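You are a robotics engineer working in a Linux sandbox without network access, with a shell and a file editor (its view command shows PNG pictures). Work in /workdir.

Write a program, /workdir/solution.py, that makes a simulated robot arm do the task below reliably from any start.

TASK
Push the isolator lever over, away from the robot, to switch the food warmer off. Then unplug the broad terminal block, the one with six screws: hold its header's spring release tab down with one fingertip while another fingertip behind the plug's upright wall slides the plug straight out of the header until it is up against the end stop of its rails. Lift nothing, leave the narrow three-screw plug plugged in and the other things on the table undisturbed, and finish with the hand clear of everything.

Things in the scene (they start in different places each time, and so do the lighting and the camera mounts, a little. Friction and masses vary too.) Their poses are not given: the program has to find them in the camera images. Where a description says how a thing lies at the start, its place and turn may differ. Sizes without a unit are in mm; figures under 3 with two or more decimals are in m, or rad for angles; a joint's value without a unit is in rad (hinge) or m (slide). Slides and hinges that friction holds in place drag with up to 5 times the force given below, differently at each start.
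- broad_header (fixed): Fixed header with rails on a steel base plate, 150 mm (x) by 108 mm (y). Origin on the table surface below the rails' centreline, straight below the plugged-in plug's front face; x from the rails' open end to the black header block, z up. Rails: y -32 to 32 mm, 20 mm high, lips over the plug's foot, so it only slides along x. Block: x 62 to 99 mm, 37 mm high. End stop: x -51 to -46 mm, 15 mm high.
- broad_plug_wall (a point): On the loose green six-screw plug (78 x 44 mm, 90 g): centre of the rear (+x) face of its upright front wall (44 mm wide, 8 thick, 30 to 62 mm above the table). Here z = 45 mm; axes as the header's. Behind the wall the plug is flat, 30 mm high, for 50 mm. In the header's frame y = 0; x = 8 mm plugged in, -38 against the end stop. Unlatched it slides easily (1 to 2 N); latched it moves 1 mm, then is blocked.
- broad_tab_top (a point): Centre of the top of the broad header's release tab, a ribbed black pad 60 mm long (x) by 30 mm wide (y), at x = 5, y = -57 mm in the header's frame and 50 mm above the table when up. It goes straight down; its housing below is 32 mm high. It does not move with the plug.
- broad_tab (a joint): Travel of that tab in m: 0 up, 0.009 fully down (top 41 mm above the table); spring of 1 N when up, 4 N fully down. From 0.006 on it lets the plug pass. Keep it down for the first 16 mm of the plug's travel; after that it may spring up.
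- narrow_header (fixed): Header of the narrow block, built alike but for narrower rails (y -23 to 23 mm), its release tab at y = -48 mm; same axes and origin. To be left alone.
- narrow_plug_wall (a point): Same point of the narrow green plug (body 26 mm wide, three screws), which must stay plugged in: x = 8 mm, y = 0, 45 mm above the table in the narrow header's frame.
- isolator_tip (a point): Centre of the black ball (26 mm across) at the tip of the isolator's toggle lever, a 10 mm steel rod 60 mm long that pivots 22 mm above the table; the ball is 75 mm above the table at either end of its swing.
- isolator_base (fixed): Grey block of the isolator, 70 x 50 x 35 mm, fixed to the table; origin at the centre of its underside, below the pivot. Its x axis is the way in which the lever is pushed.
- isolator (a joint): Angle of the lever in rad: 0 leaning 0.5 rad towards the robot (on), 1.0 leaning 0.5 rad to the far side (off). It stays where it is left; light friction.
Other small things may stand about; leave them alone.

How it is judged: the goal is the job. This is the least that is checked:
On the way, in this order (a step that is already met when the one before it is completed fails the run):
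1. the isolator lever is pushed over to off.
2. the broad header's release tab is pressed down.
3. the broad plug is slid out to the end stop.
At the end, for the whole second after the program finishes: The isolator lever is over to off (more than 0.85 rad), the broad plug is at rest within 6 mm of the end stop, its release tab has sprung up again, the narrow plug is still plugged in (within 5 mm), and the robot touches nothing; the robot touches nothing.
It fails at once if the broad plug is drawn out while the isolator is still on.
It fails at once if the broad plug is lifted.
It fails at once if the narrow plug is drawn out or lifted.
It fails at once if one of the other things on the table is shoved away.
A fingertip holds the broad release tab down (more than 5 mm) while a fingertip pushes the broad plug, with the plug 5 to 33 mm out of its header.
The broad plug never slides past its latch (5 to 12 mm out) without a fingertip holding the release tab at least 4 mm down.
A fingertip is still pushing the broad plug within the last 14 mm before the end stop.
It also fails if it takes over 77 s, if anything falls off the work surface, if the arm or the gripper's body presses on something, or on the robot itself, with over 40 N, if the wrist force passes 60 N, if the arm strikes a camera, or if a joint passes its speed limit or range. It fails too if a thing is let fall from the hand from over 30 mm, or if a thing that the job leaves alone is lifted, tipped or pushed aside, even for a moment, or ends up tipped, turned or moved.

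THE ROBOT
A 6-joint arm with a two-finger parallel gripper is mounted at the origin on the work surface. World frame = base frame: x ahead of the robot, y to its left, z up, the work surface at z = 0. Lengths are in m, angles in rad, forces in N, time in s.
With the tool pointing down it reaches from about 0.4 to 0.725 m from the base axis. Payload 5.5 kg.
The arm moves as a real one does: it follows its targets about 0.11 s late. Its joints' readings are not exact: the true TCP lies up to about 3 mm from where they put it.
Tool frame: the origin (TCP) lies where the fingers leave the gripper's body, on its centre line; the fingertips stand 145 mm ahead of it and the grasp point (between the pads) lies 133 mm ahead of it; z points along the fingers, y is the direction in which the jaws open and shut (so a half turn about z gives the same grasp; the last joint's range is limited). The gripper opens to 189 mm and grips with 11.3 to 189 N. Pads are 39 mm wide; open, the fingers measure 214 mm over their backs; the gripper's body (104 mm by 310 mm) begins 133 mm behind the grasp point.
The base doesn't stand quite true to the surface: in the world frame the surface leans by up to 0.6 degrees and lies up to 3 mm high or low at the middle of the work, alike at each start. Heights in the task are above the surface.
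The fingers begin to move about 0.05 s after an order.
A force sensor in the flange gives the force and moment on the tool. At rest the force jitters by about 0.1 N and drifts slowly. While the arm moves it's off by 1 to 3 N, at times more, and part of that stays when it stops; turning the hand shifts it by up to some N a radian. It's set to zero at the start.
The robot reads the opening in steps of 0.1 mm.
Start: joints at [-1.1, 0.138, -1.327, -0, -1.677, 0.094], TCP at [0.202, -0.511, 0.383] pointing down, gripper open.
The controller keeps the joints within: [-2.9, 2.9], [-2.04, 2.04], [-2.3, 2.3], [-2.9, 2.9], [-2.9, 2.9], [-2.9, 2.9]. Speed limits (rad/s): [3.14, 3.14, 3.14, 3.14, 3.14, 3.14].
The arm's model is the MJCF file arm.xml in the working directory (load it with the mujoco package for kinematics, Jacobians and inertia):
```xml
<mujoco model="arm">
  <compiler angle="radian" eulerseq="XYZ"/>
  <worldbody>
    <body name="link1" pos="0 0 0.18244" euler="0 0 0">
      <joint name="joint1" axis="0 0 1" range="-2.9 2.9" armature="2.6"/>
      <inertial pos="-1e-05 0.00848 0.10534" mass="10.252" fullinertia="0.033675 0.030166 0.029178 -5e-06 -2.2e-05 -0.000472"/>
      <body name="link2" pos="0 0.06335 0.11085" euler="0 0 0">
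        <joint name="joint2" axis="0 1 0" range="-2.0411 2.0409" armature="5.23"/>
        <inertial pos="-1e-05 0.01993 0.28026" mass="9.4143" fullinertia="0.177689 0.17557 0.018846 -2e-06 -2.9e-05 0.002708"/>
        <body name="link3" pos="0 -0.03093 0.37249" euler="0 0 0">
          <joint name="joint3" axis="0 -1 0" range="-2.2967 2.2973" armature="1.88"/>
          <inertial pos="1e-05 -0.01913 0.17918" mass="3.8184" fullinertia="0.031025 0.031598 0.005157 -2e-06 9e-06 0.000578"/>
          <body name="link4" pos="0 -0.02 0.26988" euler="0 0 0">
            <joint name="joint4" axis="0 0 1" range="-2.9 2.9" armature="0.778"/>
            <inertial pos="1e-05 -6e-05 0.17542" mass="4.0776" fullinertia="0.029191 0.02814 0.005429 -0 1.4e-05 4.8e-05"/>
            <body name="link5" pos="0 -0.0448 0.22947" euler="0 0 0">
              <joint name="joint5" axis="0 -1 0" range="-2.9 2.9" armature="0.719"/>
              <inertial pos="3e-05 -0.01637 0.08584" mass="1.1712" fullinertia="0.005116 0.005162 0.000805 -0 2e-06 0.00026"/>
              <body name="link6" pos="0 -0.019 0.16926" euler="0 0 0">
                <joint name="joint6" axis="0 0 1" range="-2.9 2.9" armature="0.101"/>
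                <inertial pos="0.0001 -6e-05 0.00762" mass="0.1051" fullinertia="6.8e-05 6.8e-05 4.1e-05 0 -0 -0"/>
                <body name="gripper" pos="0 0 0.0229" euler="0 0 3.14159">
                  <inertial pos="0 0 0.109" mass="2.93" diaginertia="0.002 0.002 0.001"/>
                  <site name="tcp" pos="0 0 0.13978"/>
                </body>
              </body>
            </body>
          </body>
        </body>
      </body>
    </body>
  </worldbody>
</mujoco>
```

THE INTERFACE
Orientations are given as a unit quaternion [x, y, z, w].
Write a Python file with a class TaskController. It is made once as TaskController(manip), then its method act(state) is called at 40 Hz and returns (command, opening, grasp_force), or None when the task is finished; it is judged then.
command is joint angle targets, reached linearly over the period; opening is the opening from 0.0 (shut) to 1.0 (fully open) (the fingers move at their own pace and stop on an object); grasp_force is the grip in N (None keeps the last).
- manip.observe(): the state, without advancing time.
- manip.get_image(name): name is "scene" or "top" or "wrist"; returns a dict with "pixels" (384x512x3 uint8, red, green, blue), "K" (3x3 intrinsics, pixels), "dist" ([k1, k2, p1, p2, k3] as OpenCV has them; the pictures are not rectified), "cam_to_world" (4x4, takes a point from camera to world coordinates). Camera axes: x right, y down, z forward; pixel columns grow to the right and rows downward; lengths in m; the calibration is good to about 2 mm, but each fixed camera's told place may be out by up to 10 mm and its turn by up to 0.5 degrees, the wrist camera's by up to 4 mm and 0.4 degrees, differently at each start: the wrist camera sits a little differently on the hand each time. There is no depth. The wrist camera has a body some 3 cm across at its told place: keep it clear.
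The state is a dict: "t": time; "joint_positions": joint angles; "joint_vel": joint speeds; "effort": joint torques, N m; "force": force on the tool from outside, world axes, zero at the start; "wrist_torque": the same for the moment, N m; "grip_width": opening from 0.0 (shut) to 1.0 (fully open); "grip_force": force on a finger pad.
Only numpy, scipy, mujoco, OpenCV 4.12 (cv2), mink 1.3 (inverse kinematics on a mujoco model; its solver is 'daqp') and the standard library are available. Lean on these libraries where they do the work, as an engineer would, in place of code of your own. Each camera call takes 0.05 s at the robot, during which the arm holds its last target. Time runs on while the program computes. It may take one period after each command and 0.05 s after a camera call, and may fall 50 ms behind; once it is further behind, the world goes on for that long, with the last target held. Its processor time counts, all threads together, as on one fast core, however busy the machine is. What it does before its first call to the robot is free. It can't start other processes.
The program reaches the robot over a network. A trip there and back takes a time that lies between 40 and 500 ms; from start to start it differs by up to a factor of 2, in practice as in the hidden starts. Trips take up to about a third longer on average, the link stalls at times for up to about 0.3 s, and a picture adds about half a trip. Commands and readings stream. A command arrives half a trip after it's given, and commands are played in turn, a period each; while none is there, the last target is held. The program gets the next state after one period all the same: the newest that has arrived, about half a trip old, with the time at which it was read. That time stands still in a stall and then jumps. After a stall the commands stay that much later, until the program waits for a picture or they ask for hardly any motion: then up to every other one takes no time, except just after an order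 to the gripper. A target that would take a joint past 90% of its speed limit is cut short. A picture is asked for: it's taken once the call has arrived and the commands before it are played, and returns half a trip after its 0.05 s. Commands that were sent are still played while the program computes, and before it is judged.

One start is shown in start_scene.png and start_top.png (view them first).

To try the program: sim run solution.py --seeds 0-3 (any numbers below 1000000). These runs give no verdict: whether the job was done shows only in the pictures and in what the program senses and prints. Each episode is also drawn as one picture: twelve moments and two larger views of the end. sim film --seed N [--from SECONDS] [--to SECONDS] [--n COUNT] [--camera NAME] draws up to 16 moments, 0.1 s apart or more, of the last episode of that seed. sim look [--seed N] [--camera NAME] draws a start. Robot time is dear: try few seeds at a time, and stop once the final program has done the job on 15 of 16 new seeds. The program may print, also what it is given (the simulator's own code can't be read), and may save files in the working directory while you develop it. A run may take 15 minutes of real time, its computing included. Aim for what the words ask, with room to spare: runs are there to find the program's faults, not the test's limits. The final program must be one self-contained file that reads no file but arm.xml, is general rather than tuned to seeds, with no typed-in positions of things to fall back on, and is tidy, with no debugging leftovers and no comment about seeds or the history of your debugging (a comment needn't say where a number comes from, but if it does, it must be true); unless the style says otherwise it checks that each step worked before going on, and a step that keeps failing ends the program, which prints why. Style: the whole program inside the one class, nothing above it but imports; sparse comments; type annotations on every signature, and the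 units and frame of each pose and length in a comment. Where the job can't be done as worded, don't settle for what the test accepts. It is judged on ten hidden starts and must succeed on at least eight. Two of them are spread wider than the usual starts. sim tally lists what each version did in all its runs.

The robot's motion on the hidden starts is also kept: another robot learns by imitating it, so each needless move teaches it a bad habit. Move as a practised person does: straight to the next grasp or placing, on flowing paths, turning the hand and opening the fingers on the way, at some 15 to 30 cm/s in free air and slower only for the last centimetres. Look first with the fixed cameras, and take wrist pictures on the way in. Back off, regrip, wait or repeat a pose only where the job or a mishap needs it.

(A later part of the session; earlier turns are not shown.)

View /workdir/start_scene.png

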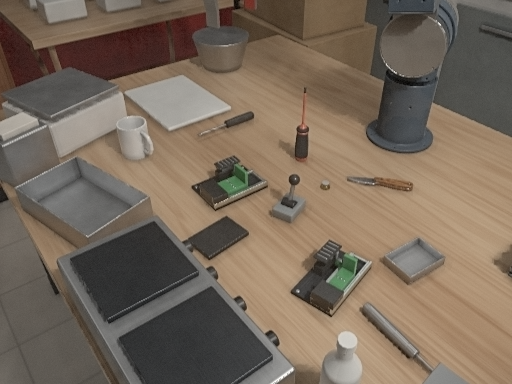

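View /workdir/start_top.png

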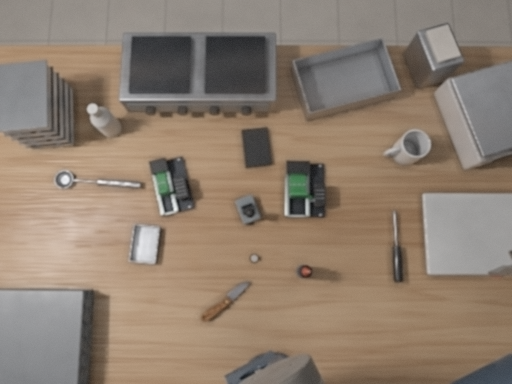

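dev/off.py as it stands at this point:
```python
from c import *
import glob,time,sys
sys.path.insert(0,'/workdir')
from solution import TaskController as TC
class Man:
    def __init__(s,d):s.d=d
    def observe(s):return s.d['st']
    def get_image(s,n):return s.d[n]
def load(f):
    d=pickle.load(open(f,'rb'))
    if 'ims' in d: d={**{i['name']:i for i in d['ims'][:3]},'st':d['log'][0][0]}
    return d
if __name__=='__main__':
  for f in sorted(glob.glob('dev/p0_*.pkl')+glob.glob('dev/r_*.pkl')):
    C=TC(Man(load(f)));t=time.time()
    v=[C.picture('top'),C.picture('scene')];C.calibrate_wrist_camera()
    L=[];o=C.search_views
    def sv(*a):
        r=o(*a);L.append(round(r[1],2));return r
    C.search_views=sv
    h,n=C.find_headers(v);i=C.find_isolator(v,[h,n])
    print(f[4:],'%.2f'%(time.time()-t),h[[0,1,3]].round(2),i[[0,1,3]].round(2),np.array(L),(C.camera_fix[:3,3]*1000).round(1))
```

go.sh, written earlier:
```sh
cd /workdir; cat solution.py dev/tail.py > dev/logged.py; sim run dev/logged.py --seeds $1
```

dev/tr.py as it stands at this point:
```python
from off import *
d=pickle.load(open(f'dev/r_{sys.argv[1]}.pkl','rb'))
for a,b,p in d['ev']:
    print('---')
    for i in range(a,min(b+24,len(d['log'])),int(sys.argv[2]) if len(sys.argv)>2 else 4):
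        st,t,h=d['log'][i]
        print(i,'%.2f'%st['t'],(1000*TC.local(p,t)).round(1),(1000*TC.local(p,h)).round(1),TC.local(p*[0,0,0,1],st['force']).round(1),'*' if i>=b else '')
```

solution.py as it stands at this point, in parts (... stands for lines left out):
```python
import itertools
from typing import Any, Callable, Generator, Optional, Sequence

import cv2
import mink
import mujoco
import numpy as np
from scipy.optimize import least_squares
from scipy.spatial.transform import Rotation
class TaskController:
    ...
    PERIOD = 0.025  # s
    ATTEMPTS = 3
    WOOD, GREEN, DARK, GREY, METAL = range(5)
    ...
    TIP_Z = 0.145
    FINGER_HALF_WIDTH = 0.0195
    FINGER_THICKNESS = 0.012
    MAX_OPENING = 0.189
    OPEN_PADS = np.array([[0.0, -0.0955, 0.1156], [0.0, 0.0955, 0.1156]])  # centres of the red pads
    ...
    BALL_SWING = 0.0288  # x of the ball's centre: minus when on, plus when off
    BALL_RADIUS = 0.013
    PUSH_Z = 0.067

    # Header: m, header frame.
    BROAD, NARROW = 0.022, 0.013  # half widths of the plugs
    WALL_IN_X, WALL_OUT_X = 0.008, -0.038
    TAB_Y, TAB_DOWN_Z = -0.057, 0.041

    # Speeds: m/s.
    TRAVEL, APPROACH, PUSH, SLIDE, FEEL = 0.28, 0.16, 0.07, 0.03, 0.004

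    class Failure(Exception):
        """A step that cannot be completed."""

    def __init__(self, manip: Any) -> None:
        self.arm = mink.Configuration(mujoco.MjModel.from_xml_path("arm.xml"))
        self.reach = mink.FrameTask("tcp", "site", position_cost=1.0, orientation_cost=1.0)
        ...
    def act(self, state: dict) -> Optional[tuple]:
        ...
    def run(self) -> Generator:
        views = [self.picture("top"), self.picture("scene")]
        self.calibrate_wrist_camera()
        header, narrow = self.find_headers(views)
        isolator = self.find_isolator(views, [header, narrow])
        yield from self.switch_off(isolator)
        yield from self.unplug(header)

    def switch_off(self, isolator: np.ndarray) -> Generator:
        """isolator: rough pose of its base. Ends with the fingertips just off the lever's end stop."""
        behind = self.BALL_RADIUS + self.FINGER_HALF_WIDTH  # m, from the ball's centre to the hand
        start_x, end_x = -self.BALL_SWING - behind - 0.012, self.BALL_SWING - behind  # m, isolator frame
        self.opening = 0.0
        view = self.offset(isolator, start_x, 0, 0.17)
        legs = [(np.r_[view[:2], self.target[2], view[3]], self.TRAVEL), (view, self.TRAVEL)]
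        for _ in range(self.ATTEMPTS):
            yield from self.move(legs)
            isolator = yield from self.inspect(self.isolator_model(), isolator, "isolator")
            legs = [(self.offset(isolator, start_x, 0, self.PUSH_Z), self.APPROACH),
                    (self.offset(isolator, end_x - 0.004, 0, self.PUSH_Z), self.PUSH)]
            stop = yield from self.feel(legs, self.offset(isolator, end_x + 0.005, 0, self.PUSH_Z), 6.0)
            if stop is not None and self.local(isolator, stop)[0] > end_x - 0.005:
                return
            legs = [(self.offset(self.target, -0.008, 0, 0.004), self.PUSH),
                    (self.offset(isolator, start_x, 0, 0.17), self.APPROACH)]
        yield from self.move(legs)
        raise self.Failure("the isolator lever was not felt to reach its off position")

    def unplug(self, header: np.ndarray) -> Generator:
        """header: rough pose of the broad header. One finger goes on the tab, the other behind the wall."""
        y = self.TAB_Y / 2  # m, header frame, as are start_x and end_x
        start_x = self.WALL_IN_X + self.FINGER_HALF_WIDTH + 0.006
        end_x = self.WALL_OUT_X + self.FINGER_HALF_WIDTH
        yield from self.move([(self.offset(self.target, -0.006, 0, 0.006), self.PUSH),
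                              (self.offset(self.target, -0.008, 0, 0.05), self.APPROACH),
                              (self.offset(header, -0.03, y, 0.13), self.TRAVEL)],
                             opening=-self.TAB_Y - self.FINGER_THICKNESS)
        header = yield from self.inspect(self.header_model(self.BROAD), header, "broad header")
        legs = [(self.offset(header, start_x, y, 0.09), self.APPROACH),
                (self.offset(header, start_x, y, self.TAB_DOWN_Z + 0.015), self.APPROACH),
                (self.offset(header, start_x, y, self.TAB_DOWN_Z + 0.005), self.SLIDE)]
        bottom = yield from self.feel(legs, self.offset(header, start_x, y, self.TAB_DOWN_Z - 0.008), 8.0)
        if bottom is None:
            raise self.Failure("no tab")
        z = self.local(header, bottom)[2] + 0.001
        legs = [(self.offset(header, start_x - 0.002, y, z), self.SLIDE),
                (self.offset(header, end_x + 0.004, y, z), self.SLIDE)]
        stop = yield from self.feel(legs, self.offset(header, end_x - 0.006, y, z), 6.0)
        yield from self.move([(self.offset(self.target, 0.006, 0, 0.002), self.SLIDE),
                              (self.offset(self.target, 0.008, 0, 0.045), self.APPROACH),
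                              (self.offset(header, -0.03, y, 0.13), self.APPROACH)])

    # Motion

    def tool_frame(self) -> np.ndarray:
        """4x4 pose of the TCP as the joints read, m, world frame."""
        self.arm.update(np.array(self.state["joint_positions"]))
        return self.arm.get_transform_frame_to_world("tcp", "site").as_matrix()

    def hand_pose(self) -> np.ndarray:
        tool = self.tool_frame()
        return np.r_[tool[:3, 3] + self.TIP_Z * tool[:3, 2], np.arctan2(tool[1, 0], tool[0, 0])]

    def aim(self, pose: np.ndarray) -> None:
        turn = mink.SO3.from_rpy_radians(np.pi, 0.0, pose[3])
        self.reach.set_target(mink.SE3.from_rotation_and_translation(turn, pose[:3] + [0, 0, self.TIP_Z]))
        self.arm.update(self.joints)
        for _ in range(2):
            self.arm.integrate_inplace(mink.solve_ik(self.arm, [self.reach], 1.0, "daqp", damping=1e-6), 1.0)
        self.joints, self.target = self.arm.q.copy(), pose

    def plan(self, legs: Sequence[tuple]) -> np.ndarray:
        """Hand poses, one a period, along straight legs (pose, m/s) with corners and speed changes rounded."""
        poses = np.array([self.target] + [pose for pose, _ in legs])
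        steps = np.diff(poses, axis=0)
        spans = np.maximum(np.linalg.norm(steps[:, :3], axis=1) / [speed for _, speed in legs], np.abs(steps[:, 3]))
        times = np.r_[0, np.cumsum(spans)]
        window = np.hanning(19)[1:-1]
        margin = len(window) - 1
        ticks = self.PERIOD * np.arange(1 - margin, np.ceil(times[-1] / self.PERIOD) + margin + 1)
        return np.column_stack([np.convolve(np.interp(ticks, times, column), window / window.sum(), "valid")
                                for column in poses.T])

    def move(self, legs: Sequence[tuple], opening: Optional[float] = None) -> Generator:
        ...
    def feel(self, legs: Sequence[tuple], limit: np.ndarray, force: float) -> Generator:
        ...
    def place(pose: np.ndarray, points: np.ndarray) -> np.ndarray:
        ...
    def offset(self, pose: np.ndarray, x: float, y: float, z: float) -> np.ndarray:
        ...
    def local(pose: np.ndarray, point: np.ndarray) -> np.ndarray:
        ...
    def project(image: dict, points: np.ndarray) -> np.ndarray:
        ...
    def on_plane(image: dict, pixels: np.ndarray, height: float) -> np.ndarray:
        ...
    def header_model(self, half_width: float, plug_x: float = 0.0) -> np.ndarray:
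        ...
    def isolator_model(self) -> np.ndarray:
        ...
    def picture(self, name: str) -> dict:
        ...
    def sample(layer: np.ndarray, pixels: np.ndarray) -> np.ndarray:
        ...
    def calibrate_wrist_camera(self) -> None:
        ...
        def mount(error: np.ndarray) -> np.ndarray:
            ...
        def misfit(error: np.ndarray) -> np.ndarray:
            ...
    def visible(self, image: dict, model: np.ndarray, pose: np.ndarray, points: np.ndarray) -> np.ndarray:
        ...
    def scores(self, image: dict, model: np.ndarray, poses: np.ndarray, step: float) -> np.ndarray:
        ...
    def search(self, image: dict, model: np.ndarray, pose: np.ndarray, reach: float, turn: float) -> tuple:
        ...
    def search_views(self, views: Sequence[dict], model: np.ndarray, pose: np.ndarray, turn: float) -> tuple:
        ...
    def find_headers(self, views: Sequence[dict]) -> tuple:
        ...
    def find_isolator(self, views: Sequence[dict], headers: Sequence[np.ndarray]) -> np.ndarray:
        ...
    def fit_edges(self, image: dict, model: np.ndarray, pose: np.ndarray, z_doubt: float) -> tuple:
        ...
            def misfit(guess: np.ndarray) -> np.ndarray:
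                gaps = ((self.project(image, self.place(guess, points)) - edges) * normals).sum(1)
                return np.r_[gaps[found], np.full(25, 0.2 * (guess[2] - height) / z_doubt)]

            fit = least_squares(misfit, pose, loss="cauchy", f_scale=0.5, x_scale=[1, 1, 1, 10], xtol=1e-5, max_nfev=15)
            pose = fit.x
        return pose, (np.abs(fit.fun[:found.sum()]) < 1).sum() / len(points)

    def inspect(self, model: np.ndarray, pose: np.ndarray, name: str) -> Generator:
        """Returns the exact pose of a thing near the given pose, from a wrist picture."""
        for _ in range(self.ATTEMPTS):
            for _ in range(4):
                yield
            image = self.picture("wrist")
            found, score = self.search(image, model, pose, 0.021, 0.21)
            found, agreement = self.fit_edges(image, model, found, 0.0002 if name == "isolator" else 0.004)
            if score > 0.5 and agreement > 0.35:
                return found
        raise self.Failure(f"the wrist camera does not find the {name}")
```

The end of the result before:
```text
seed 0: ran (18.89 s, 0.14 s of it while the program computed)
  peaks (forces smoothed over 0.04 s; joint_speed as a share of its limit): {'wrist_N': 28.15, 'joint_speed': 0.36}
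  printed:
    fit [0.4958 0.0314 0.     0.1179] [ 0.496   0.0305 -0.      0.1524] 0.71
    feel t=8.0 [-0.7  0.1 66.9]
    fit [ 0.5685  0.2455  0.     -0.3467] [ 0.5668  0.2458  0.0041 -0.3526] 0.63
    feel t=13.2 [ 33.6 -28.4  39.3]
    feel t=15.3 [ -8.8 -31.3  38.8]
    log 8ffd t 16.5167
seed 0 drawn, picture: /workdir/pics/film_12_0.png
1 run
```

```bash
cd /workdir; python dev/tr.py 8ffd
```

View /workdir/pics/film_12_0.png

```text
---
113 3.85 [-66.2   0.9 170. ] [-65.5   0.6 181.7] [-6.3 -2.3 -2.3] 
117 4.28 [-66.3   0.9 168.8] [-66.    0.9 170.5] [-6.5 -2.  -0.1] 
121 4.38 [-66.7   0.9 162.5] [-66.1   0.9 170.3] [-6.6 -2.1 -0. ] 
125 4.48 [-67.6   0.7 149.8] [-66.1   1.  170.1] [-6.6 -1.9  0.2] 
129 4.58 [-68.7   0.6 134.1] [-66.2   1.  168.7] [-6.4 -2.2  1.4] 
133 4.68 [-69.8   0.5 118.2] [-66.5   1.  162.8] [-7.  -3.   2.4] 
137 4.78 [-70.9   0.3 102.2] [-67.4   0.9 151.1] [-6.9 -2.6  0.8] 
141 4.88 [-71.8   0.2  86.6] [-68.4   0.9 136.3] [-6.4 -2.7  0.5] 
145 4.98 [-71.1   0.1  74.1] [-69.4   0.9 121. ] [-6.  -2.5  0.8] 
149 5.08 [-67.2   0.   68.1] [-70.5   0.9 105.1] [-6.7 -2.3 -0.7] 
153 5.18 [-60.7   0.   67. ] [-71.4   0.9  89.6] [-7.4 -3.3 -1. ] 
157 5.28 [-53.7  -0.   67. ] [-71.1   0.9  76.8] [-7.2 -2.7 -2.1] 
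161 5.38 [-46.7  -0.   67. ] [-68.3   0.9  69.2] [-6.1 -1.6  0.1] 
165 5.48 [-39.7  -0.   67. ] [-66.8   1.   63.4] [-9.  -2.5 -2.1] 
169 5.58 [-32.7  -0.   67. ] [-58.9   0.9  63.7] [-7.2 -2.1  0.1] 
173 5.68 [-25.7  -0.   67. ] [-51.1   0.6  65. ] [-13.2  -3.    8.1] 
177 5.78 [-18.8  -0.   67. ] [-43.9   0.5  65.3] [-11.6  -3.4   5.2] 
181 5.88 [-12.5  -0.   67. ] [-36.4   0.4  65.4] [-10.5  -3.1   4. ] 
185 5.98 [-8.6 -0.  67. ] [-28.4   0.3  65.9] [-9.4 -1.9  3.4] 
189 6.08 [-7.2 -0.  67. ] [-20.7   0.3  66.4] [-8.9 -1.   1.8] 
193 6.18 [-6.7 -0.  67. ] [-14.2   0.2  66.6] [-8.4 -0.9  0.4] 
197 6.28 [-6.3 -0.  67. ] [-10.    0.1  66.5] [-9.1 -1.  -2.5] 
201 6.38 [-5.9  0.  67. ] [-7.9  0.1 66.6] [-9.  -1.4 -2.8] 
205 6.48 [-5.5 -0.  67. ] [-7.1  0.1 66.7] [-9.5 -1.6 -2.9] 
209 6.58 [-5.1 -0.  67. ] [-6.5  0.  66.9] [-9.5 -1.9 -2.8] 
213 6.68 [-4.7 -0.  67. ] [-6.   0.  66.9] [-9.4 -1.9 -2.9] 
217 6.78 [-4.3 -0.  67. ] [-5.6  0.  66.9] [-9.8 -1.9 -3.1] 
221 6.88 [-3.9 -0.  67. ] [-5.2  0.  67. ] [-9.8 -1.9 -3.3] 
225 6.98 [-3.5 -0.  67. ] [-4.8  0.  67. ] [-9.9 -2.  -3. ] 
229 7.08 [-3.1 -0.  67. ] [-4.3  0.  67. ] [-9.7 -2.1 -3.3] 
233 7.18 [-2.7 -0.  67. ] [-3.9  0.  67. ] [-10.1  -1.9  -3.4] 
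237 7.28 [-2.3 -0.  67. ] [-3.5  0.1 67. ] [-9.7 -2.  -3.4] 
241 7.38 [-1.9 -0.  67. ] [-3.1  0.1 67. ] [-9.9 -2.4 -3.5] 
245 7.48 [-1.5 -0.  67. ] [-2.7  0.1 67. ] [-9.8 -2.3 -3.5] 
249 7.58 [-1.1 -0.  67. ] [-2.3  0.1 67. ] [-9.7 -2.3 -3.7] 
253 7.68 [-0.7 -0.  67. ] [-1.9  0.1 67. ] [-10.   -2.3  -3.8] 
257 7.78 [-0.3 -0.  67. ] [-1.5  0.1 67. ] [-9.7 -2.1 -4. ] 
261 7.88 [ 0.1 -0.  67. ] [-1.1  0.1 67. ] [-10.   -2.5  -3.7] 
265 7.98 [ 0.5  0.  67. ] [-0.7  0.1 66.9] [-11.7  -2.4  -3.7] 
269 8.08 [-0.3  0.  67.2] [-0.5  0.1 66.8] [-15.8  -2.2  -0.7] *
273 8.18 [-1.7  0.  68.9] [-0.3  0.1 66.7] [-21.4  -2.3   3.6] *
277 8.28 [-4.2  0.  74.8] [-0.3  0.1 66.7] [-21.2  -2.3   3.7] *
281 8.38 [-6.4  0.  86.4] [-0.4  0.1 66.7] [-19.6  -2.2   3.5] *
285 8.48 [ -6.9   1.1 101. ] [-0.7  0.1 67.4] [-11.1  -2.6  -6.5] *
289 8.58 [ -4.2   9.1 112.6] [-2.5  0.1 72.2] [-6.4 -2.  -3. ] *
---
332 9.66 [-24.9 -24.4 125.9] [-21.3 -34.1 128.4] [-3.6 -0.3  0.6] 
336 10.09 [-23.9 -24.5 125.3] [-24.4 -24.6 126.5] [-3.9 -2.7  0.4] 
340 10.19 [-18.5 -24.8 122. ] [-24.7 -24.5 126.3] [-3.8 -2.3  0.5] 
344 10.29 [ -7.7 -25.6 115.3] [-24.8 -24.5 126. ] [-3.7 -2.8  0.5] 
348 10.39 [  5.7 -26.5 107.1] [-24.6 -24.3 125.3] [-4.3 -3.   0.7] 
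352 10.49 [ 18.8 -27.5  98.5] [-21.6 -24.7 122.5] [-6.4 -3.1  1.1] 
356 10.59 [ 28.6 -28.2  88. ] [-11.4 -24.9 116.4] [-4.9 -2.   1.2] 
360 10.69 [ 32.9 -28.5  74.7] [  2.  -25.9 108.4] [-3.3 -2.4  1.1] 
364 10.79 [ 33.5 -28.5  62. ] [ 15.6 -27.1  99.6] [-4.  -4.   0.8] 
368 10.89 [ 33.5 -28.5  54.3] [ 26.2 -28.   89.3] [-1.7 -2.9  1.1] 
372 10.99 [ 33.5 -28.5  50.5] [ 33.9 -26.4  79.3] [-1.8 -2.1  1.6] 
376 11.09 [ 33.5 -28.5  47.9] [ 36.5 -25.4  68.3] [-2.8 -2.8 -0.6] 
380 11.19 [ 33.5 -28.5  46.2] [ 35.5 -26.5  58.5] [-4.6 -2.4 -1.6] 
384 11.29 [ 33.5 -28.5  45.4] [ 34.7 -27.3  52.9] [-4.4 -3.  -0.6] 
388 11.39 [ 33.5 -28.5  45. ] [ 34.2 -27.8  49.4] [-4.1 -2.5 -0.2] 
392 11.49 [ 33.5 -28.5  44.6] [ 34.1 -27.9  47.2] [-3.2 -1.7  0.8] 
396 11.59 [ 33.5 -28.5  44.2] [ 34.  -28.   46.2] [-2.7 -1.1  2. ] 
400 11.69 [ 33.5 -28.5  43.8] [ 33.9 -28.1  45.5] [-2.6 -1.4  2.3] 
404 11.79 [ 33.5 -28.5  43.4] [ 33.8 -28.2  45. ] [-2.1 -1.1  1.9] 
408 11.89 [ 33.5 -28.5  43. ] [ 33.7 -28.3  44.5] [-1.6 -1.1  2.2] 
412 11.99 [ 33.5 -28.5  42.6] [ 33.6 -28.3  44. ] [-1.8 -0.7  2.6] 
416 12.09 [ 33.5 -28.5  42.2] [ 33.6 -28.4  43.6] [-1.5 -0.6  2.8] 
420 12.19 [ 33.5 -28.5  41.8] [ 33.6 -28.4  43.2] [-1.6 -0.6  2.7] 
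424 12.29 [ 33.5 -28.5  41.4] [ 33.6 -28.4  42.7] [-1.7 -0.5  2.9] 
428 12.39 [ 33.5 -28.5  41. ] [ 33.6 -28.4  42.3] [-1.6 -0.2  3.2] 
432 12.49 [ 33.5 -28.5  40.6] [ 33.6 -28.4  41.9] [-1.5  0.   3.5] 
436 12.59 [ 33.5 -28.5  40.2] [ 33.6 -28.4  41.5] [-1.5  0.1  3.4] 
440 12.69 [ 33.5 -28.5  39.8] [ 33.6 -28.4  41.1] [-1.2 -0.   3.6] 
444 12.79 [ 33.5 -28.5  39.4] [ 33.6 -28.4  40.7] [-1.1  0.4  3.8] 
448 12.89 [ 33.5 -28.5  39. ] [ 33.6 -28.4  40.3] [-0.9  0.2  4. ] 
452 12.99 [ 33.5 -28.5  38.6] [ 33.6 -28.4  39.9] [-0.6  0.1  4.3] 
456 13.09 [ 33.5 -28.5  38.2] [ 33.6 -28.4  39.5] [-0.6  0.5  4.3] 
460 13.19 [ 33.5 -28.5  38.6] [ 33.6 -28.4  39.3] [-0.  -1.4  9.1] *
464 13.29 [ 33.3 -28.5  38.7] [ 33.7 -28.5  39.2] [-1.7 -1.  11.7] *
468 13.39 [ 32.3 -28.5  39.3] [ 33.7 -28.5  39. ] [-1.3 -2.9 16.1] *
472 13.49 [ 30.2 -28.5  40. ] [ 33.7 -28.5  39. ] [-1.7 -3.1 16.7] *
476 13.59 [ 27.4 -28.5  40.3] [ 33.7 -28.5  39. ] [-1.6 -3.1 16.5] *
480 13.69 [ 24.4 -28.5  40.3] [ 33.5 -28.8  38.6] [ 1.7  3.6 22.3] *
---
460 13.19 [ 33.5 -28.5  38.6] [ 33.6 -28.4  39.3] [-0.  -1.4  9.1] 
464 13.29 [ 33.3 -28.5  38.7] [ 33.7 -28.5  39.2] [-1.7 -1.  11.7] 
468 13.39 [ 32.3 -28.5  39.3] [ 33.7 -28.5  39. ] [-1.3 -2.9 16.1] 
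472 13.49 [ 30.2 -28.5  40. ] [ 33.7 -28.5  39. ] [-1.7 -3.1 16.7] 
476 13.59 [ 27.4 -28.5  40.3] [ 33.7 -28.5  39. ] [-1.6 -3.1 16.5] 
480 13.69 [ 24.4 -28.5  40.3] [ 33.5 -28.8  38.6] [ 1.7  3.6 22.3] 
484 13.79 [ 21.4 -28.5  40.3] [ 33.2 -28.9  38.8] [ 7.9  5.5 20.1] 
488 13.89 [ 18.4 -28.5  40.3] [ 31.9 -29.5  39. ] [10.8  3.  15.9] 
492 13.99 [ 15.4 -28.5  40.3] [ 29.2 -30.4  39. ] [11.5  0.1 16.9] 
496 14.09 [ 12.4 -28.5  40.3] [ 26.5 -30.9  39. ] [12.2 -1.3 16.6] 
500 14.19 [  9.4 -28.5  40.3] [ 23.5 -31.1  39. ] [12.6 -2.4 16.6] 
504 14.29 [  6.4 -28.5  40.3] [ 20.6 -31.3  38.9] [12.6 -2.5 16.6] 
508 14.39 [  3.4 -28.5  40.3] [ 17.6 -31.3  38.9] [12.7 -3.1 16.5] 
512 14.49 [  0.4 -28.5  40.3] [ 14.6 -31.4  38.9] [12.6 -2.9 16.5] 
516 14.59 [ -2.6 -28.5  40.3] [ 11.5 -31.4  38.9] [12.4 -2.9 15.9] 
520 14.69 [ -5.6 -28.5  40.3] [  8.5 -31.4  38.9] [12.2 -2.9 15.9] 
524 14.79 [ -8.6 -28.5  40.3] [  5.5 -31.3  38.9] [12.1 -2.9 16.1] 
528 14.89 [-11.5 -28.5  40.3] [  2.4 -31.3  38.9] [12.  -3.1 15.8] 
532 14.99 [-13.7 -28.5  40.3] [ -0.6 -31.3  38.9] [11.6 -2.7 15.6] 
536 15.09 [-14.8 -28.5  40.3] [ -3.6 -31.3  38.9] [11.  -2.5 15.7] 
540 15.19 [-15.3 -28.5  40.3] [ -6.5 -31.3  38.9] [11.2 -2.3 15.4] 
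544 15.29 [-12.2 -28.5  40.3] [ -8.8 -31.3  38.8] [10.7 -2.3 15. ] *
548 15.39 [-12.  -28.5  40.4] [-10.2 -31.3  38.8] [11.  -2.8 15. ] *
552 15.49 [-10.9 -28.5  40.8] [-10.9 -31.3  38.8] [11.  -2.6 15. ] *
556 15.59 [ -8.8 -28.5  42.4] [-10.9 -31.3  38.8] [10.  -2.7 14.9] *
560 15.69 [ -6.7 -28.5  48.6] [-11.  -31.4  38.5] [11.7 -3.  21.5] *
564 15.79 [ -5.5 -28.5  60.9] [-10.6 -31.4  38.3] [ 1.3 -5.5 26.8] *
```

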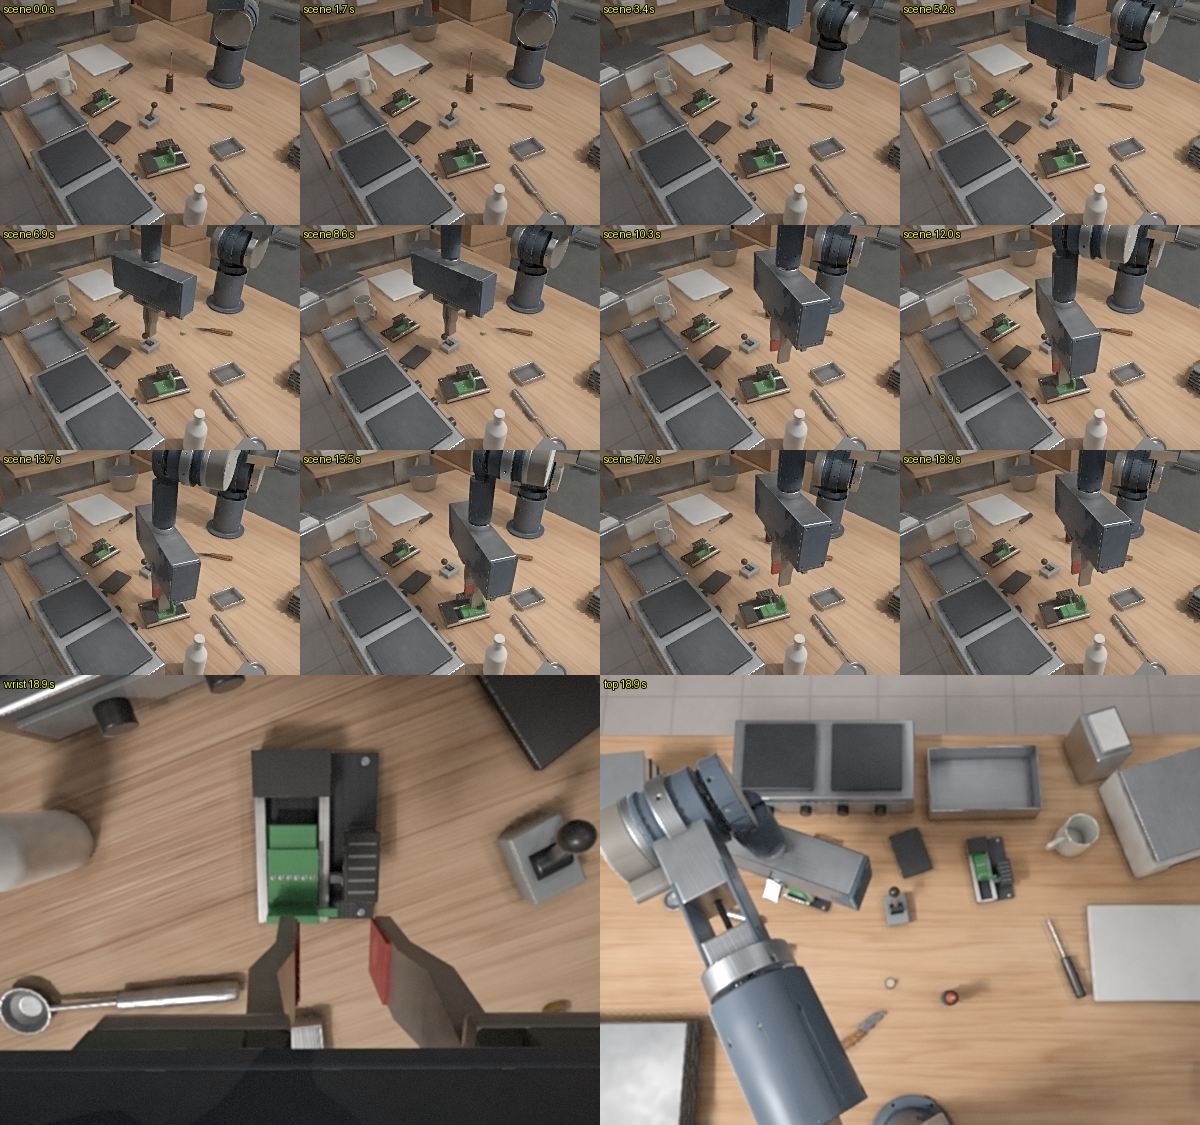

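```bash
cd /workdir; cat > dev/pl.py <<'E'
from off import *
import matplotlib;matplotlib.use('Agg');import matplotlib.pyplot as P
d=pickle.load(open(f'dev/r_{sys.argv[1]}.pkl','rb'))
C=TC(Man(load(f'dev/r_{sys.argv[1]}.pkl')))
Q=[]
for st,t,h in d['log']: C.aim(t);Q.append(C.joints)
Q=np.array(Q);q=np.array([l[0]['joint_positions'] for l in d['log']]);F=np.array([l[0]['force'] for l in d['log']])
f,a=P.subplots(3,1,figsize=(16,12),sharex=True);L=int(sys.argv[2])
for j in (0,1,2,4):
    a[0].plot(np.arange(L,len(q)),1000*(Q[:-L,j]-q[L:,j]),label=str(j+1));a[1].plot(np.arange(L,len(q)-1),np.diff(Q[:-L,j])*40)
a[0].set_ylim(-12,12);a[0].legend();a[2].plot(F);a[1].set_ylim(-.3,.3)
for x in a:x.grid()
P.tight_layout();P.savefig('dev/v.png')
E
python dev/pl.py 8ffd 12
```

View /workdir/dev/v.png

```text
Traceback (most recent call last):
  File "/workdir/dev/pl.py", line 2, in <module>
    import matplotlib;matplotlib.use('Agg');import matplotlib.pyplot as P
    ^^^^^^^^^^^^^^^^^
ModuleNotFoundError: No module named 'matplotlib'
```

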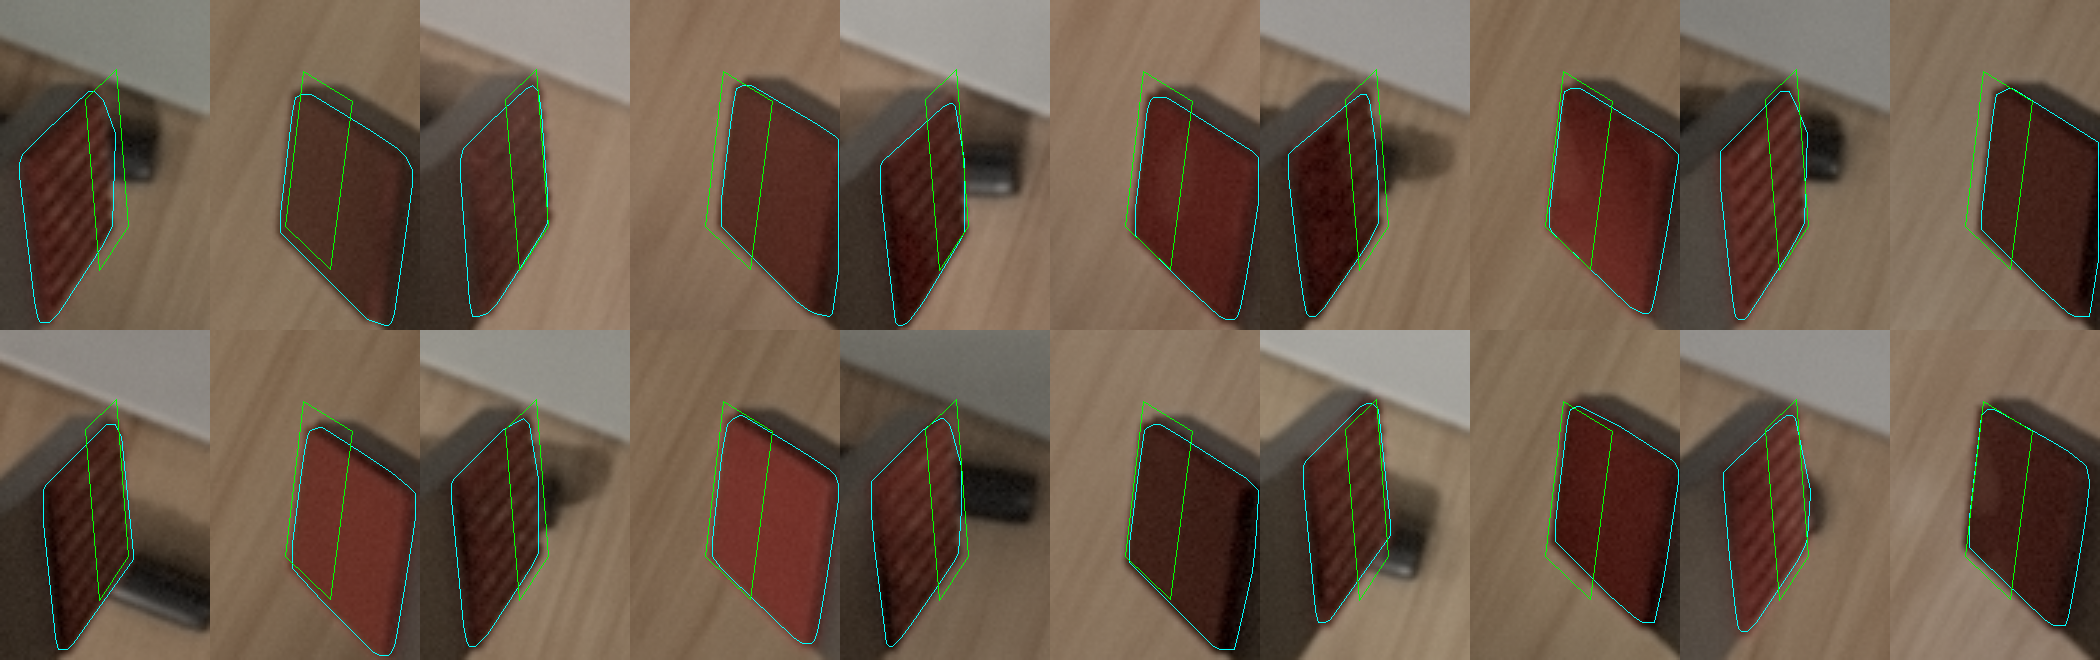

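```bash
cd /workdir; cat > dev/pl.py <<'E'
from off import *
d=pickle.load(open(f'dev/r_{sys.argv[1]}.pkl','rb'))
C=TC(Man(load(f'dev/r_{sys.argv[1]}.pkl')))
Q=[]
for st,t,h in d['log']: C.aim(t);Q.append(C.joints)
Q=np.array(Q);q=np.array([l[0]['joint_positions'] for l in d['log']]);F=np.array([l[0]['force'] for l in d['log']]);L=int(sys.argv[2])
for i in range(int(sys.argv[3]),min(int(sys.argv[4]),len(q)),4): print(i,'err',(1000*(Q[i-L]-q[i])).round(1),'vel',(40000*(Q[i-L]-Q[i-L-1]))[:3].round(0),F[i].round(0),d['log'][i][0]['effort'][:3].round(1))
E
python dev/pl.py 8ffd 13 145 200;python dev/pl.py 8ffd 13 360 590
```

```text
145 err [-0.9 -0.   2.4 -0.1 -2.7  2.3] vel [  -3.   22. -303.] [-6. -3.  1.] [ 4.6 -8.1 18.7]
149 err [-1.1  0.1  2.3 -0.1 -2.7  2.3] vel [  -3.   37. -292.] [-6. -3. -1.] [ 3.3 -8.3 19. ]
153 err [-1.4 -0.3  1.3 -0.1 -1.9  2.3] vel [  -3.   55. -271.] [-7. -4. -1.] [ 1.9 -7.8 21.1]
157 err [-1.7 -1.3 -1.4 -0.1  0.2  1.8] vel [  -3.  100. -156.] [-7. -4. -2.] [-2.  -7.6 24.6]
161 err [-2.  -1.8 -1.9 -0.1  1.2  1.2] vel [ -3. 159.  34.] [-6. -2.  0.] [-6.6 -6.3 45.1]
165 err [-2.3 -1.8  5.9 -0.1  1.2  0.8] vel [ -2. 193. 158.] [-8. -4. -2.] [-11.6 -11.9  74.6]
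169 err [-2.1 -1.6  5.3 -0.1  0.   0.5] vel [ -2. 196. 177.] [-7. -3.  0.] [-11.1 -11.2  69.1]
173 err [-1.4 -1.4  2.9 -0.1  1.2  0.3] vel [ -2. 194. 178.] [-13.  -5.   8.] [-10.2 -10.1  68. ]
177 err [-1.  -1.4  2.3 -0.1  1.7  0.1] vel [ -2. 193. 180.] [-11.  -5.   5.] [-10.5 -12.4  68.8]
181 err [-0.9 -1.4  1.9 -0.1  1.  -0.2] vel [ -2. 192. 182.] [-10.  -5.   4.] [-10.8 -14.2  69.4]
185 err [-0.7 -1.5  0.7 -0.1  0.3 -0.4] vel [ -2. 191. 184.] [-9. -3.  3.] [-10.9 -15.4  68.7]
189 err [-0.4 -1.4 -0.1 -0.1  0.  -0.5] vel [ -2. 189. 185.] [-9. -2.  2.] [-11.2 -17.7  68.4]
193 err [-0.3 -0.5  0.3 -0.1 -0.1 -0.7] vel [ -2. 165. 163.] [-8. -2.  0.] [-11.5 -22.1  68.3]
197 err [-0.2  0.3  1.3 -0.1 -0.1 -0.8] vel [-1. 96. 96.] [-9. -2. -3.] [-11.4 -25.4  69.2]
360 err [-0.7 -2.9 -1.8 -0.1  0.8  0.6] vel [-176.  284.  174.] [-4. -1.  1.] [-12.2 -36.5  69.5]
364 err [-0.2 -2.1 -0.4 -0.1 -0.4  0.1] vel [-165.  283.  172.] [-5. -2.  1.] [-10.  -41.   67.3]
368 err [-0.4 -0.6  2.5 -0.1 -2.4 -0.8] vel [-114.  223.   60.] [-3. -2.  1.] [ -8.2 -44.7  64.3]
372 err [-0.4 -0.  -2.4 -0.1 -2.5 -1.1] vel [ -42.  130. -115.] [-2. -1.  2.] [ -8.6 -45.7  15.4]
376 err [-0.1  0.1 -7.  -0.1 -0.8 -0.5] vel [  -3.   69. -164.] [-4. -2. -1.] [-10.3 -46.5  20.1]
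380 err [ 0.  -0.  -5.7 -0.1  0.9 -0.1] vel [ -0.  39. -93.] [-5. -1. -2.] [-10.3 -47.7  22.4]
384 err [ 0.  -0.  -3.2 -0.1  0.5 -0. ] vel [ -0.  20. -45.] [-5. -1. -1.] [ -9.9 -45.8  21.3]
388 err [ 0.   0.1 -1.8 -0.1  0.1 -0. ] vel [ -0.  16. -33.] [-5. -1. -0.] [ -9.7 -45.3  21. ]
392 err [ 0.   0.2 -1.3 -0.1 -0.1  0. ] vel [ -0.  10. -20.] [-4. -0.  1.] [ -9.7 -44.2  19.8]
396 err [ 0.   0.3 -0.9 -0.1 -0.3  0. ] vel [-0.  4. -8.] [-3. -0.  2.] [ -9.6 -43.6  19.1]
400 err [ 0.   0.2 -0.6 -0.1 -0.3  0.1] vel [-0.  2. -5.] [-3. -0.  2.] [ -9.6 -43.1  18.8]
404 err [ 0.   0.2 -0.4 -0.1 -0.3  0.1] vel [ 0.  2. -5.] [-2. -0.  2.] [ -9.5 -43.   18.6]
408 err [ 0.   0.1 -0.2 -0.1 -0.3  0.1] vel [-0.  2. -5.] [-2. -0.  2.] [ -9.5 -42.9  18.4]
412 err [ 0.   0.1 -0.2 -0.1 -0.3  0.1] vel [ 0.  3. -5.] [-2. -0.  3.] [ -9.4 -42.7  18.2]
416 err [ 0.   0.  -0.1 -0.1 -0.2  0.1] vel [-0.  3. -5.] [-2. -0.  3.] [ -9.4 -42.6  18.1]
420 err [ 0.   0.  -0.1 -0.1 -0.2  0.1] vel [-0.  3. -5.] [-2. -0.  3.] [ -9.3 -42.5  17.9]
424 err [ 0.   0.  -0.1 -0.1 -0.2  0.1] vel [ 0.  3. -5.] [-2.  0.  3.] [ -9.3 -42.4  17.7]
428 err [ 0.   0.  -0.1 -0.1 -0.2  0.1] vel [ 0.  3. -5.] [-2.  0.  3.] [ -9.2 -42.3  17.6]
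432 err [ 0.   0.  -0.1 -0.1 -0.2  0.1] vel [-0.  3. -5.] [-1.  1.  4.] [ -9.2 -42.2  17.4]
436 err [ 0.   0.  -0.  -0.1 -0.2  0.1] vel [-0.  3. -5.] [-1.  1.  3.] [ -9.2 -42.1  17.3]
440 err [ 0.   0.  -0.  -0.1 -0.2  0.1] vel [ 0.  3. -5.] [-1.  0.  4.] [ -9.1 -42.   17.1]
444 err [ 0.   0.  -0.  -0.1 -0.2  0.1] vel [ 0.  3. -5.] [-1.  1.  4.] [ -9.1 -41.9  17. ]
448 err [ 0.   0.  -0.  -0.1 -0.2  0.1] vel [ 0.  3. -5.] [-1.  0.  4.] [ -9.  -41.8  16.8]
452 err [ 0.   0.  -0.  -0.1 -0.2  0.1] vel [ 0.  3. -5.] [-1.  0.  4.] [ -9.  -41.6  16.7]
456 err [ 0.   0.  -0.  -0.1 -0.2  0.1] vel [-0.  3. -5.] [-0.  1.  4.] [ -8.9 -41.6  16.5]
460 err [ 0.   0.2 -0.2 -0.   0.1  0.1] vel [ 0.  3. -5.] [-1. -1.  9.] [ -8.9 -39.1  15. ]
464 err [ 0.   0.4 -0.5  0.2  0.5  0.1] vel [-0.  3. -5.] [-2. -0. 12.] [ -8.9 -37.7  14.2]
468 err [ 0.   0.6 -0.7  0.2  0.9  0.1] vel [-0.  3. -5.] [-2. -2. 16.] [ -8.9 -35.7  13.1]
472 err [ 0.   0.8 -1.1  0.2  1.6  0.1] vel [-0.  3. -5.] [-3. -2. 17.] [ -8.6 -39.9  15.2]
476 err [ 0.1  0.1 -0.4  0.2  0.2  0.2] vel [ 2. -5. -3.] [-3. -2. 17.] [ -5.5 -51.1  11.9]
480 err [ 0.9 -1.6 -0.9  0.5 -0.6  1. ] vel [ 12. -26. -21.] [ 3.  3. 22.] [  3.8 -82.1   6.4]
484 err [ 2.7 -3.1 -1.6  0.6 -2.9  3. ] vel [ 26. -51. -51.] [ 9.  2. 20.] [ 11.8 -80.3   3.8]
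488 err [ 4.  -3.8 -2.   1.9 -4.   3.6] vel [ 33. -60. -72.] [11. -1. 16.] [ 14.5 -81.5   5.4]
492 err [ 4.8 -4.1 -2.   2.8 -3.3  3.9] vel [ 34. -60. -77.] [11. -4. 17.] [ 16.1 -80.9   5.9]
496 err [ 5.2 -4.1 -2.   3.4 -3.   3.9] vel [ 35. -60. -76.] [11. -5. 17.] [ 17.  -80.5   6.2]
500 err [ 5.4 -4.1 -2.   3.6 -2.8  3.9] vel [ 35. -60. -76.] [11. -7. 17.] [ 17.4 -80.    6.4]
504 err [ 5.6 -4.1 -1.9  3.7 -2.6  3.9] vel [ 35. -60. -75.] [11. -7. 17.] [ 17.6 -79.7   6.6]
508 err [ 5.6 -4.1 -1.9  3.8 -2.6  3.9] vel [ 35. -59. -75.] [11. -7. 16.] [ 17.7 -79.3   6.6]
512 err [ 5.6 -4.1 -1.9  3.8 -2.5  3.9] vel [ 36. -59. -74.] [11. -7. 16.] [ 17.7 -79.    6.8]
516 err [ 5.6 -4.2 -1.8  3.8 -2.5  3.9] vel [ 36. -59. -73.] [11. -7. 16.] [ 17.6 -78.7   6.9]
520 err [ 5.6 -4.2 -1.8  3.8 -2.4  3.9] vel [ 36. -59. -73.] [10. -7. 16.] [ 17.5 -78.5   7. ]
524 err [ 5.6 -4.2 -1.8  3.8 -2.4  3.9] vel [ 36. -59. -72.] [10. -7. 16.] [ 17.4 -78.2   7.1]
528 err [ 5.6 -4.2 -1.8  3.8 -2.4  3.8] vel [ 37. -58. -72.] [10. -7. 16.] [ 17.3 -77.9   7.2]
532 err [ 5.6 -4.2 -1.7  3.8 -2.3  3.8] vel [ 37. -58. -71.] [10. -7. 16.] [ 17.2 -77.6   7.3]
536 err [ 5.5 -4.2 -1.7  3.8 -2.3  3.8] vel [ 37. -58. -71.] [ 9. -6. 16.] [ 17.  -77.3   7.4]
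540 err [ 5.6 -4.4 -1.9  3.8 -2.2  3.9] vel [ 36. -55. -67.] [10. -6. 15.] [ 16.6 -76.4   7.8]
544 err [ 5.8 -4.7 -2.2  3.8 -2.1  4.1] vel [ 26. -40. -48.] [ 9. -6. 15.] [ 16.1 -75.6   8.3]
548 err [ 5.8 -4.8 -2.3  3.8 -2.1  4.2] vel [ 12. -19. -23.] [ 9. -6. 15.] [ 16.3 -75.6   8.3]
552 err [ 5.7 -4.6 -2.1  3.8 -2.1  4.1] vel [  6.  -8. -10.] [ 9. -6. 15.] [ 16.6 -75.9   8.1]
556 err [ 6.1 -5.3 -2.9  3.8 -2.   4.5] vel [ 5. -8. -9.] [ 8. -6. 15.] [ -3.5 -25.5  36.8]
560 err [ 1.7  0.9  5.3  3.8 -3.5  0.3] vel [-3.  4.  7.] [10. -7. 22.] [ -6.4 -24.6  46.2]
564 err [ 1.3  0.9  6.2  3.7 -4.   0.6] vel [-16.  21.  35.] [-1. -6. 27.] [ -8.2 -23.4  53.2]
568 err [-0.1  1.   7.3  3.4 -3.  -0.1] vel [-28.  31.  76.] [-6.  8.  8.] [-17.2 -35.1  62.5]
572 err [-0.7  0.7  8.5  3.5 -0.8 -0.4] vel [-25.  -7. 134.] [-7.  1.  1.] [-12.4 -53.9  71.4]
576 err [-0.6 -2.8  5.9  3.5  1.3 -0.4] vel [-14. -58. 198.] [-4. -1. -3.] [-10.  -99.2  72.6]
580 err [-0.4 -2.8  4.2  3.5  0.9 -0.5] vel [  6. -93. 205.] [-3. -1. -1.] [ -1.7 -94.   68.2]
584 err [ 1.7 -0.6  3.1  3.5  0.7  1.4] vel [  49. -146.  126.] [-2. -4.  0.] [ 14.9 -91.9  66.6]
588 err [2.2 0.5 1.6 1.7 1.1 0.4] vel [  89. -196.   53.] [-5. -2.  0.] [ 12.5 -88.3  67.2]
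```

```bash
cd /workdir; cat > dev/ed.py <<'E'
import re
s=open('solution.py').read()
a=s.index('    def switch_off');b=s.index('    # Motion')
s=s[:a]+'''    def switch_off(self, isolator: np.ndarray) -> Generator:
        """Pushes the ball over with shut fingers. isolator: rough pose of its base."""
        behind = self.BALL_RADIUS + self.FINGER_HALF_WIDTH  # m, from the ball's centre to the hand
        start_x, end_x = -self.BALL_SWING - behind - 0.012, self.BALL_SWING - behind  # m, isolator frame
        view = self.offset(isolator, start_x, 0, 0.17)
        # Keeping the starting height until overhead clears tall things on the table.
        legs = [(np.r_[view[:2], self.target[2], view[3]], self.TRAVEL)]
        for _ in range(self.ATTEMPTS):
            yield from self.move([*legs, (view, self.TRAVEL)], opening=0.0)
            isolator = yield from self.inspect("isolator", self.isolator_model(), isolator, z_doubt=0.0002)
            legs = [(self.offset(isolator, start_x, 0, self.PUSH_Z), self.APPROACH),
                    (self.offset(isolator, end_x - self.MARGIN, 0, self.PUSH_Z), self.PUSH)]
            stop = yield from self.feel(legs, self.offset(isolator, end_x + 0.008, 0, self.PUSH_Z))
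            if stop is not None and self.local(isolator, stop)[0] > end_x - 0.005:
                return
            legs = self.off_the_lever()
        yield from self.move(legs)
        raise self.Failure("the isolator lever was not felt to reach its off position")

    def unplug(self, header: np.ndarray) -> Generator:
        """One fingertip holds the tab down, the other pulls the wall. header: rough pose of the broad one."""
        view = self.offset(header, -0.03, self.HAND_Y, 0.13)
        legs = self.off_the_lever()
        for _ in range(self.ATTEMPTS):
            yield from self.move([*legs, (view, self.TRAVEL)], opening=-self.TAB_Y - self.FINGER_THICKNESS)
            header = yield from self.inspect("broad header", self.header_model(self.BROAD), header, z_doubt=0.004)
            bottom_z = yield from self.press_tab(header)
            done = bottom_z is not None and (yield from self.slide_plug(header, bottom_z))
            legs = [(self.offset(self.target, 0.008, 0, 0.004), self.SLIDE),
                    (self.offset(self.target, 0.012, 0, 0.07), self.APPROACH)]
            if done:
                yield from self.move(legs)
                return
        yield from self.move(legs)
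        raise self.Failure("the release tab was not felt to bottom out" if bottom_z is None
                           else "the broad plug was not felt to reach its end stop")

    def off_the_lever(self) -> list:
        return [(self.offset(self.target, -0.010, 0, 0.002), self.PUSH),
                (self.offset(self.target, -0.012, 0, 0.05), self.APPROACH)]

    def press_tab(self, header: np.ndarray) -> Generator:
        """Returns the hand's height (m, header frame) with the tab fully down, or None if that was not felt."""
        # Coming down aslant, the joints already turn as they will for the slide. If one had to reverse
        # there, its friction would dig the fingertip into the tab.
        def above_bottom(height: float) -> np.ndarray:
            x = self.WALL_IN_X + self.FINGER_HALF_WIDTH + 0.009 + 0.7 * height
            return self.offset(header, x, self.HAND_Y, self.TAB_DOWN_Z + height)

        legs = [(self.offset(above_bottom(0.025), 0, 0, 0.022), self.APPROACH),
                (above_bottom(0.022), self.APPROACH),
                (above_bottom(0.012), self.PUSH),
                (above_bottom(self.MARGIN), self.SLIDE)]
        stop = yield from self.feel(legs, above_bottom(-0.007))
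        if stop is None:
            return None
        height = self.local(header, stop)[2]
        return height if height < self.TAB_DOWN_Z + 0.005 else None

    def slide_plug(self, header: np.ndarray, bottom_z: float) -> Generator:
        """Returns whether the plug was felt to meet its end stop. bottom_z: m, header frame."""
        z = bottom_z + 0.0012  # m, header frame: well past the latch, but not bearing on the tab's stop
        start_x = self.local(header, self.target)[0]
        end_x = self.WALL_OUT_X + self.FINGER_HALF_WIDTH
        legs = [(self.offset(header, start_x - 0.004, self.HAND_Y, z), self.SLIDE),
                (self.offset(header, end_x + self.MARGIN, self.HAND_Y, z), self.SLIDE)]
        stop = yield from self.feel(legs, self.offset(header, end_x - 0.009, self.HAND_Y, z))
        return stop is not None and self.local(header, stop)[0] < end_x + 0.005

'''+s[b:]
a=s.index('    def feel');b=s.index('    # Frames')
s=s[:a]+'''    def feel(self, legs: Sequence[tuple], limit: np.ndarray) -> Generator:
        """Follows the legs, then creeps on towards the pose limit. Returns the pose where it was stopped, or None."""
        creep_start = legs[-1][0]
        way = (limit - creep_start)[:3] / np.linalg.norm((limit - creep_start)[:3])
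        zero = np.array(self.state["force"])
        recent = deque(maxlen=10)  # N against the creep; a hard stop shows as a sudden rise
        for pose in [*self.plan([*legs, (limit, self.CREEP)]), *[limit] * 20]:
            here = self.hand_pose()
            push = (zero - self.state["force"]) @ way
            creeping = np.linalg.norm((here - creep_start)[:3]) < 0.002 or bool(recent)
            if creeping:
                recent.append(push)
            if push > 25 or (creeping and push - min(recent) > 3.5):
                return here
            self.aim(pose)
            read_at = self.state["t"]
            yield
            while creeping and self.state["t"] == read_at:  # no creeping blind while the link stalls
                yield
        return None

'''+s[b:]
s=s.replace('import itertools\nfrom typing import Any, Callable, Generator','import itertools\nfrom collections import deque\nfrom typing import Any, Generator')
s=s.replace('''SLIDE, FEEL = 0.28, 0.16, 0.07, 0.03, 0.004
''','''SLIDE, CREEP = 0.28, 0.16, 0.07, 0.035, 0.004
    MARGIN = 0.003  # m short of an expected stop at which creeping begins
''')
s=s.replace('''    TAB_Y, TAB_DOWN_Z = -0.057, 0.041
''','''    TAB_Y, TAB_DOWN_Z = -0.057, 0.041
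    HAND_Y = TAB_Y / 2
''')
s=s.replace('def inspect(self, model: np.ndarray, pose: np.ndarray, name: str)','def inspect(self, name: str, model: np.ndarray, pose: np.ndarray, z_doubt: float)').replace('0.0002 if name == "isolator" else 0.004','z_doubt')
open('solution.py','w').write(s)
E
python dev/ed.py; sh dev/go.sh 1-3
```

```text
seed 1: ran (17.8 s, 0.16 s of it while the program computed)
  peaks (forces smoothed over 0.04 s; joint_speed as a share of its limit): {'wrist_N': 20.36, 'joint_speed': 0.28}
  printed:
    fit [0.4388 0.0103 0.     0.1875] [ 0.4391  0.0086 -0.      0.1474] 0.53
    feel t=7.6 [ 0.   0.1 66.8]
    fit [ 0.4724 -0.1044  0.      0.3021] [ 0.4706 -0.1063  0.0007  0.3033] 0.65
    feel t=12.1 [ 36.3 -28.6  40.5]
    feel t=14.6 [-17.2 -28.5  41.8]
    log 9e95 t 15.6583
seed 2: ran (19.12 s, 0.15 s of it while the program computed)
  peaks (forces smoothed over 0.04 s; joint_speed as a share of its limit): {'wrist_N': 26.17, 'joint_speed': 0.37}
  printed:
    fit [0.4585 0.0449 0.     0.3225] [ 0.458   0.0434 -0.      0.3185] 0.71
    feel t=8.1 [-0.1  0.1 66.7]
    fit [ 0.5478  0.2685  0.     -0.2942] [ 0.5455  0.2678  0.0029 -0.2987] 0.67
    feel t=12.9 [ 36.3 -28.5  40.6]
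    feel t=15.6 [-18.  -28.5  41.9]
    log 450e t 16.725
seed 3: ran (17.91 s, 0.13 s of it while the program computed)
  peaks (forces smoothed over 0.04 s; joint_speed as a share of its limit): {'wrist_N': 21.21, 'joint_speed': 0.23}
  printed:
    fit [ 0.445  -0.0604  0.      0.2504] [ 0.4452 -0.0599 -0.      0.2373] 0.69
    feel t=7.4 [-0.1  0.1 66.9]
    fit [ 0.5373 -0.1565  0.      0.0262] [ 5.351e-01 -1.577e-01  2.000e-04  4.620e-02] 0.61
    feel t=11.9 [ 36.7 -28.6  40.9]
    feel t=14.6 [-17.5 -28.5  42.2]
    log ecdf t 15.6333
seed 1 drawn, picture: /workdir/pics/film_15_1.png
seed 2 drawn, picture: /workdir/pics/film_15_2.png
seed 3 drawn, picture: /workdir/pics/film_15_3.png
3 run
```

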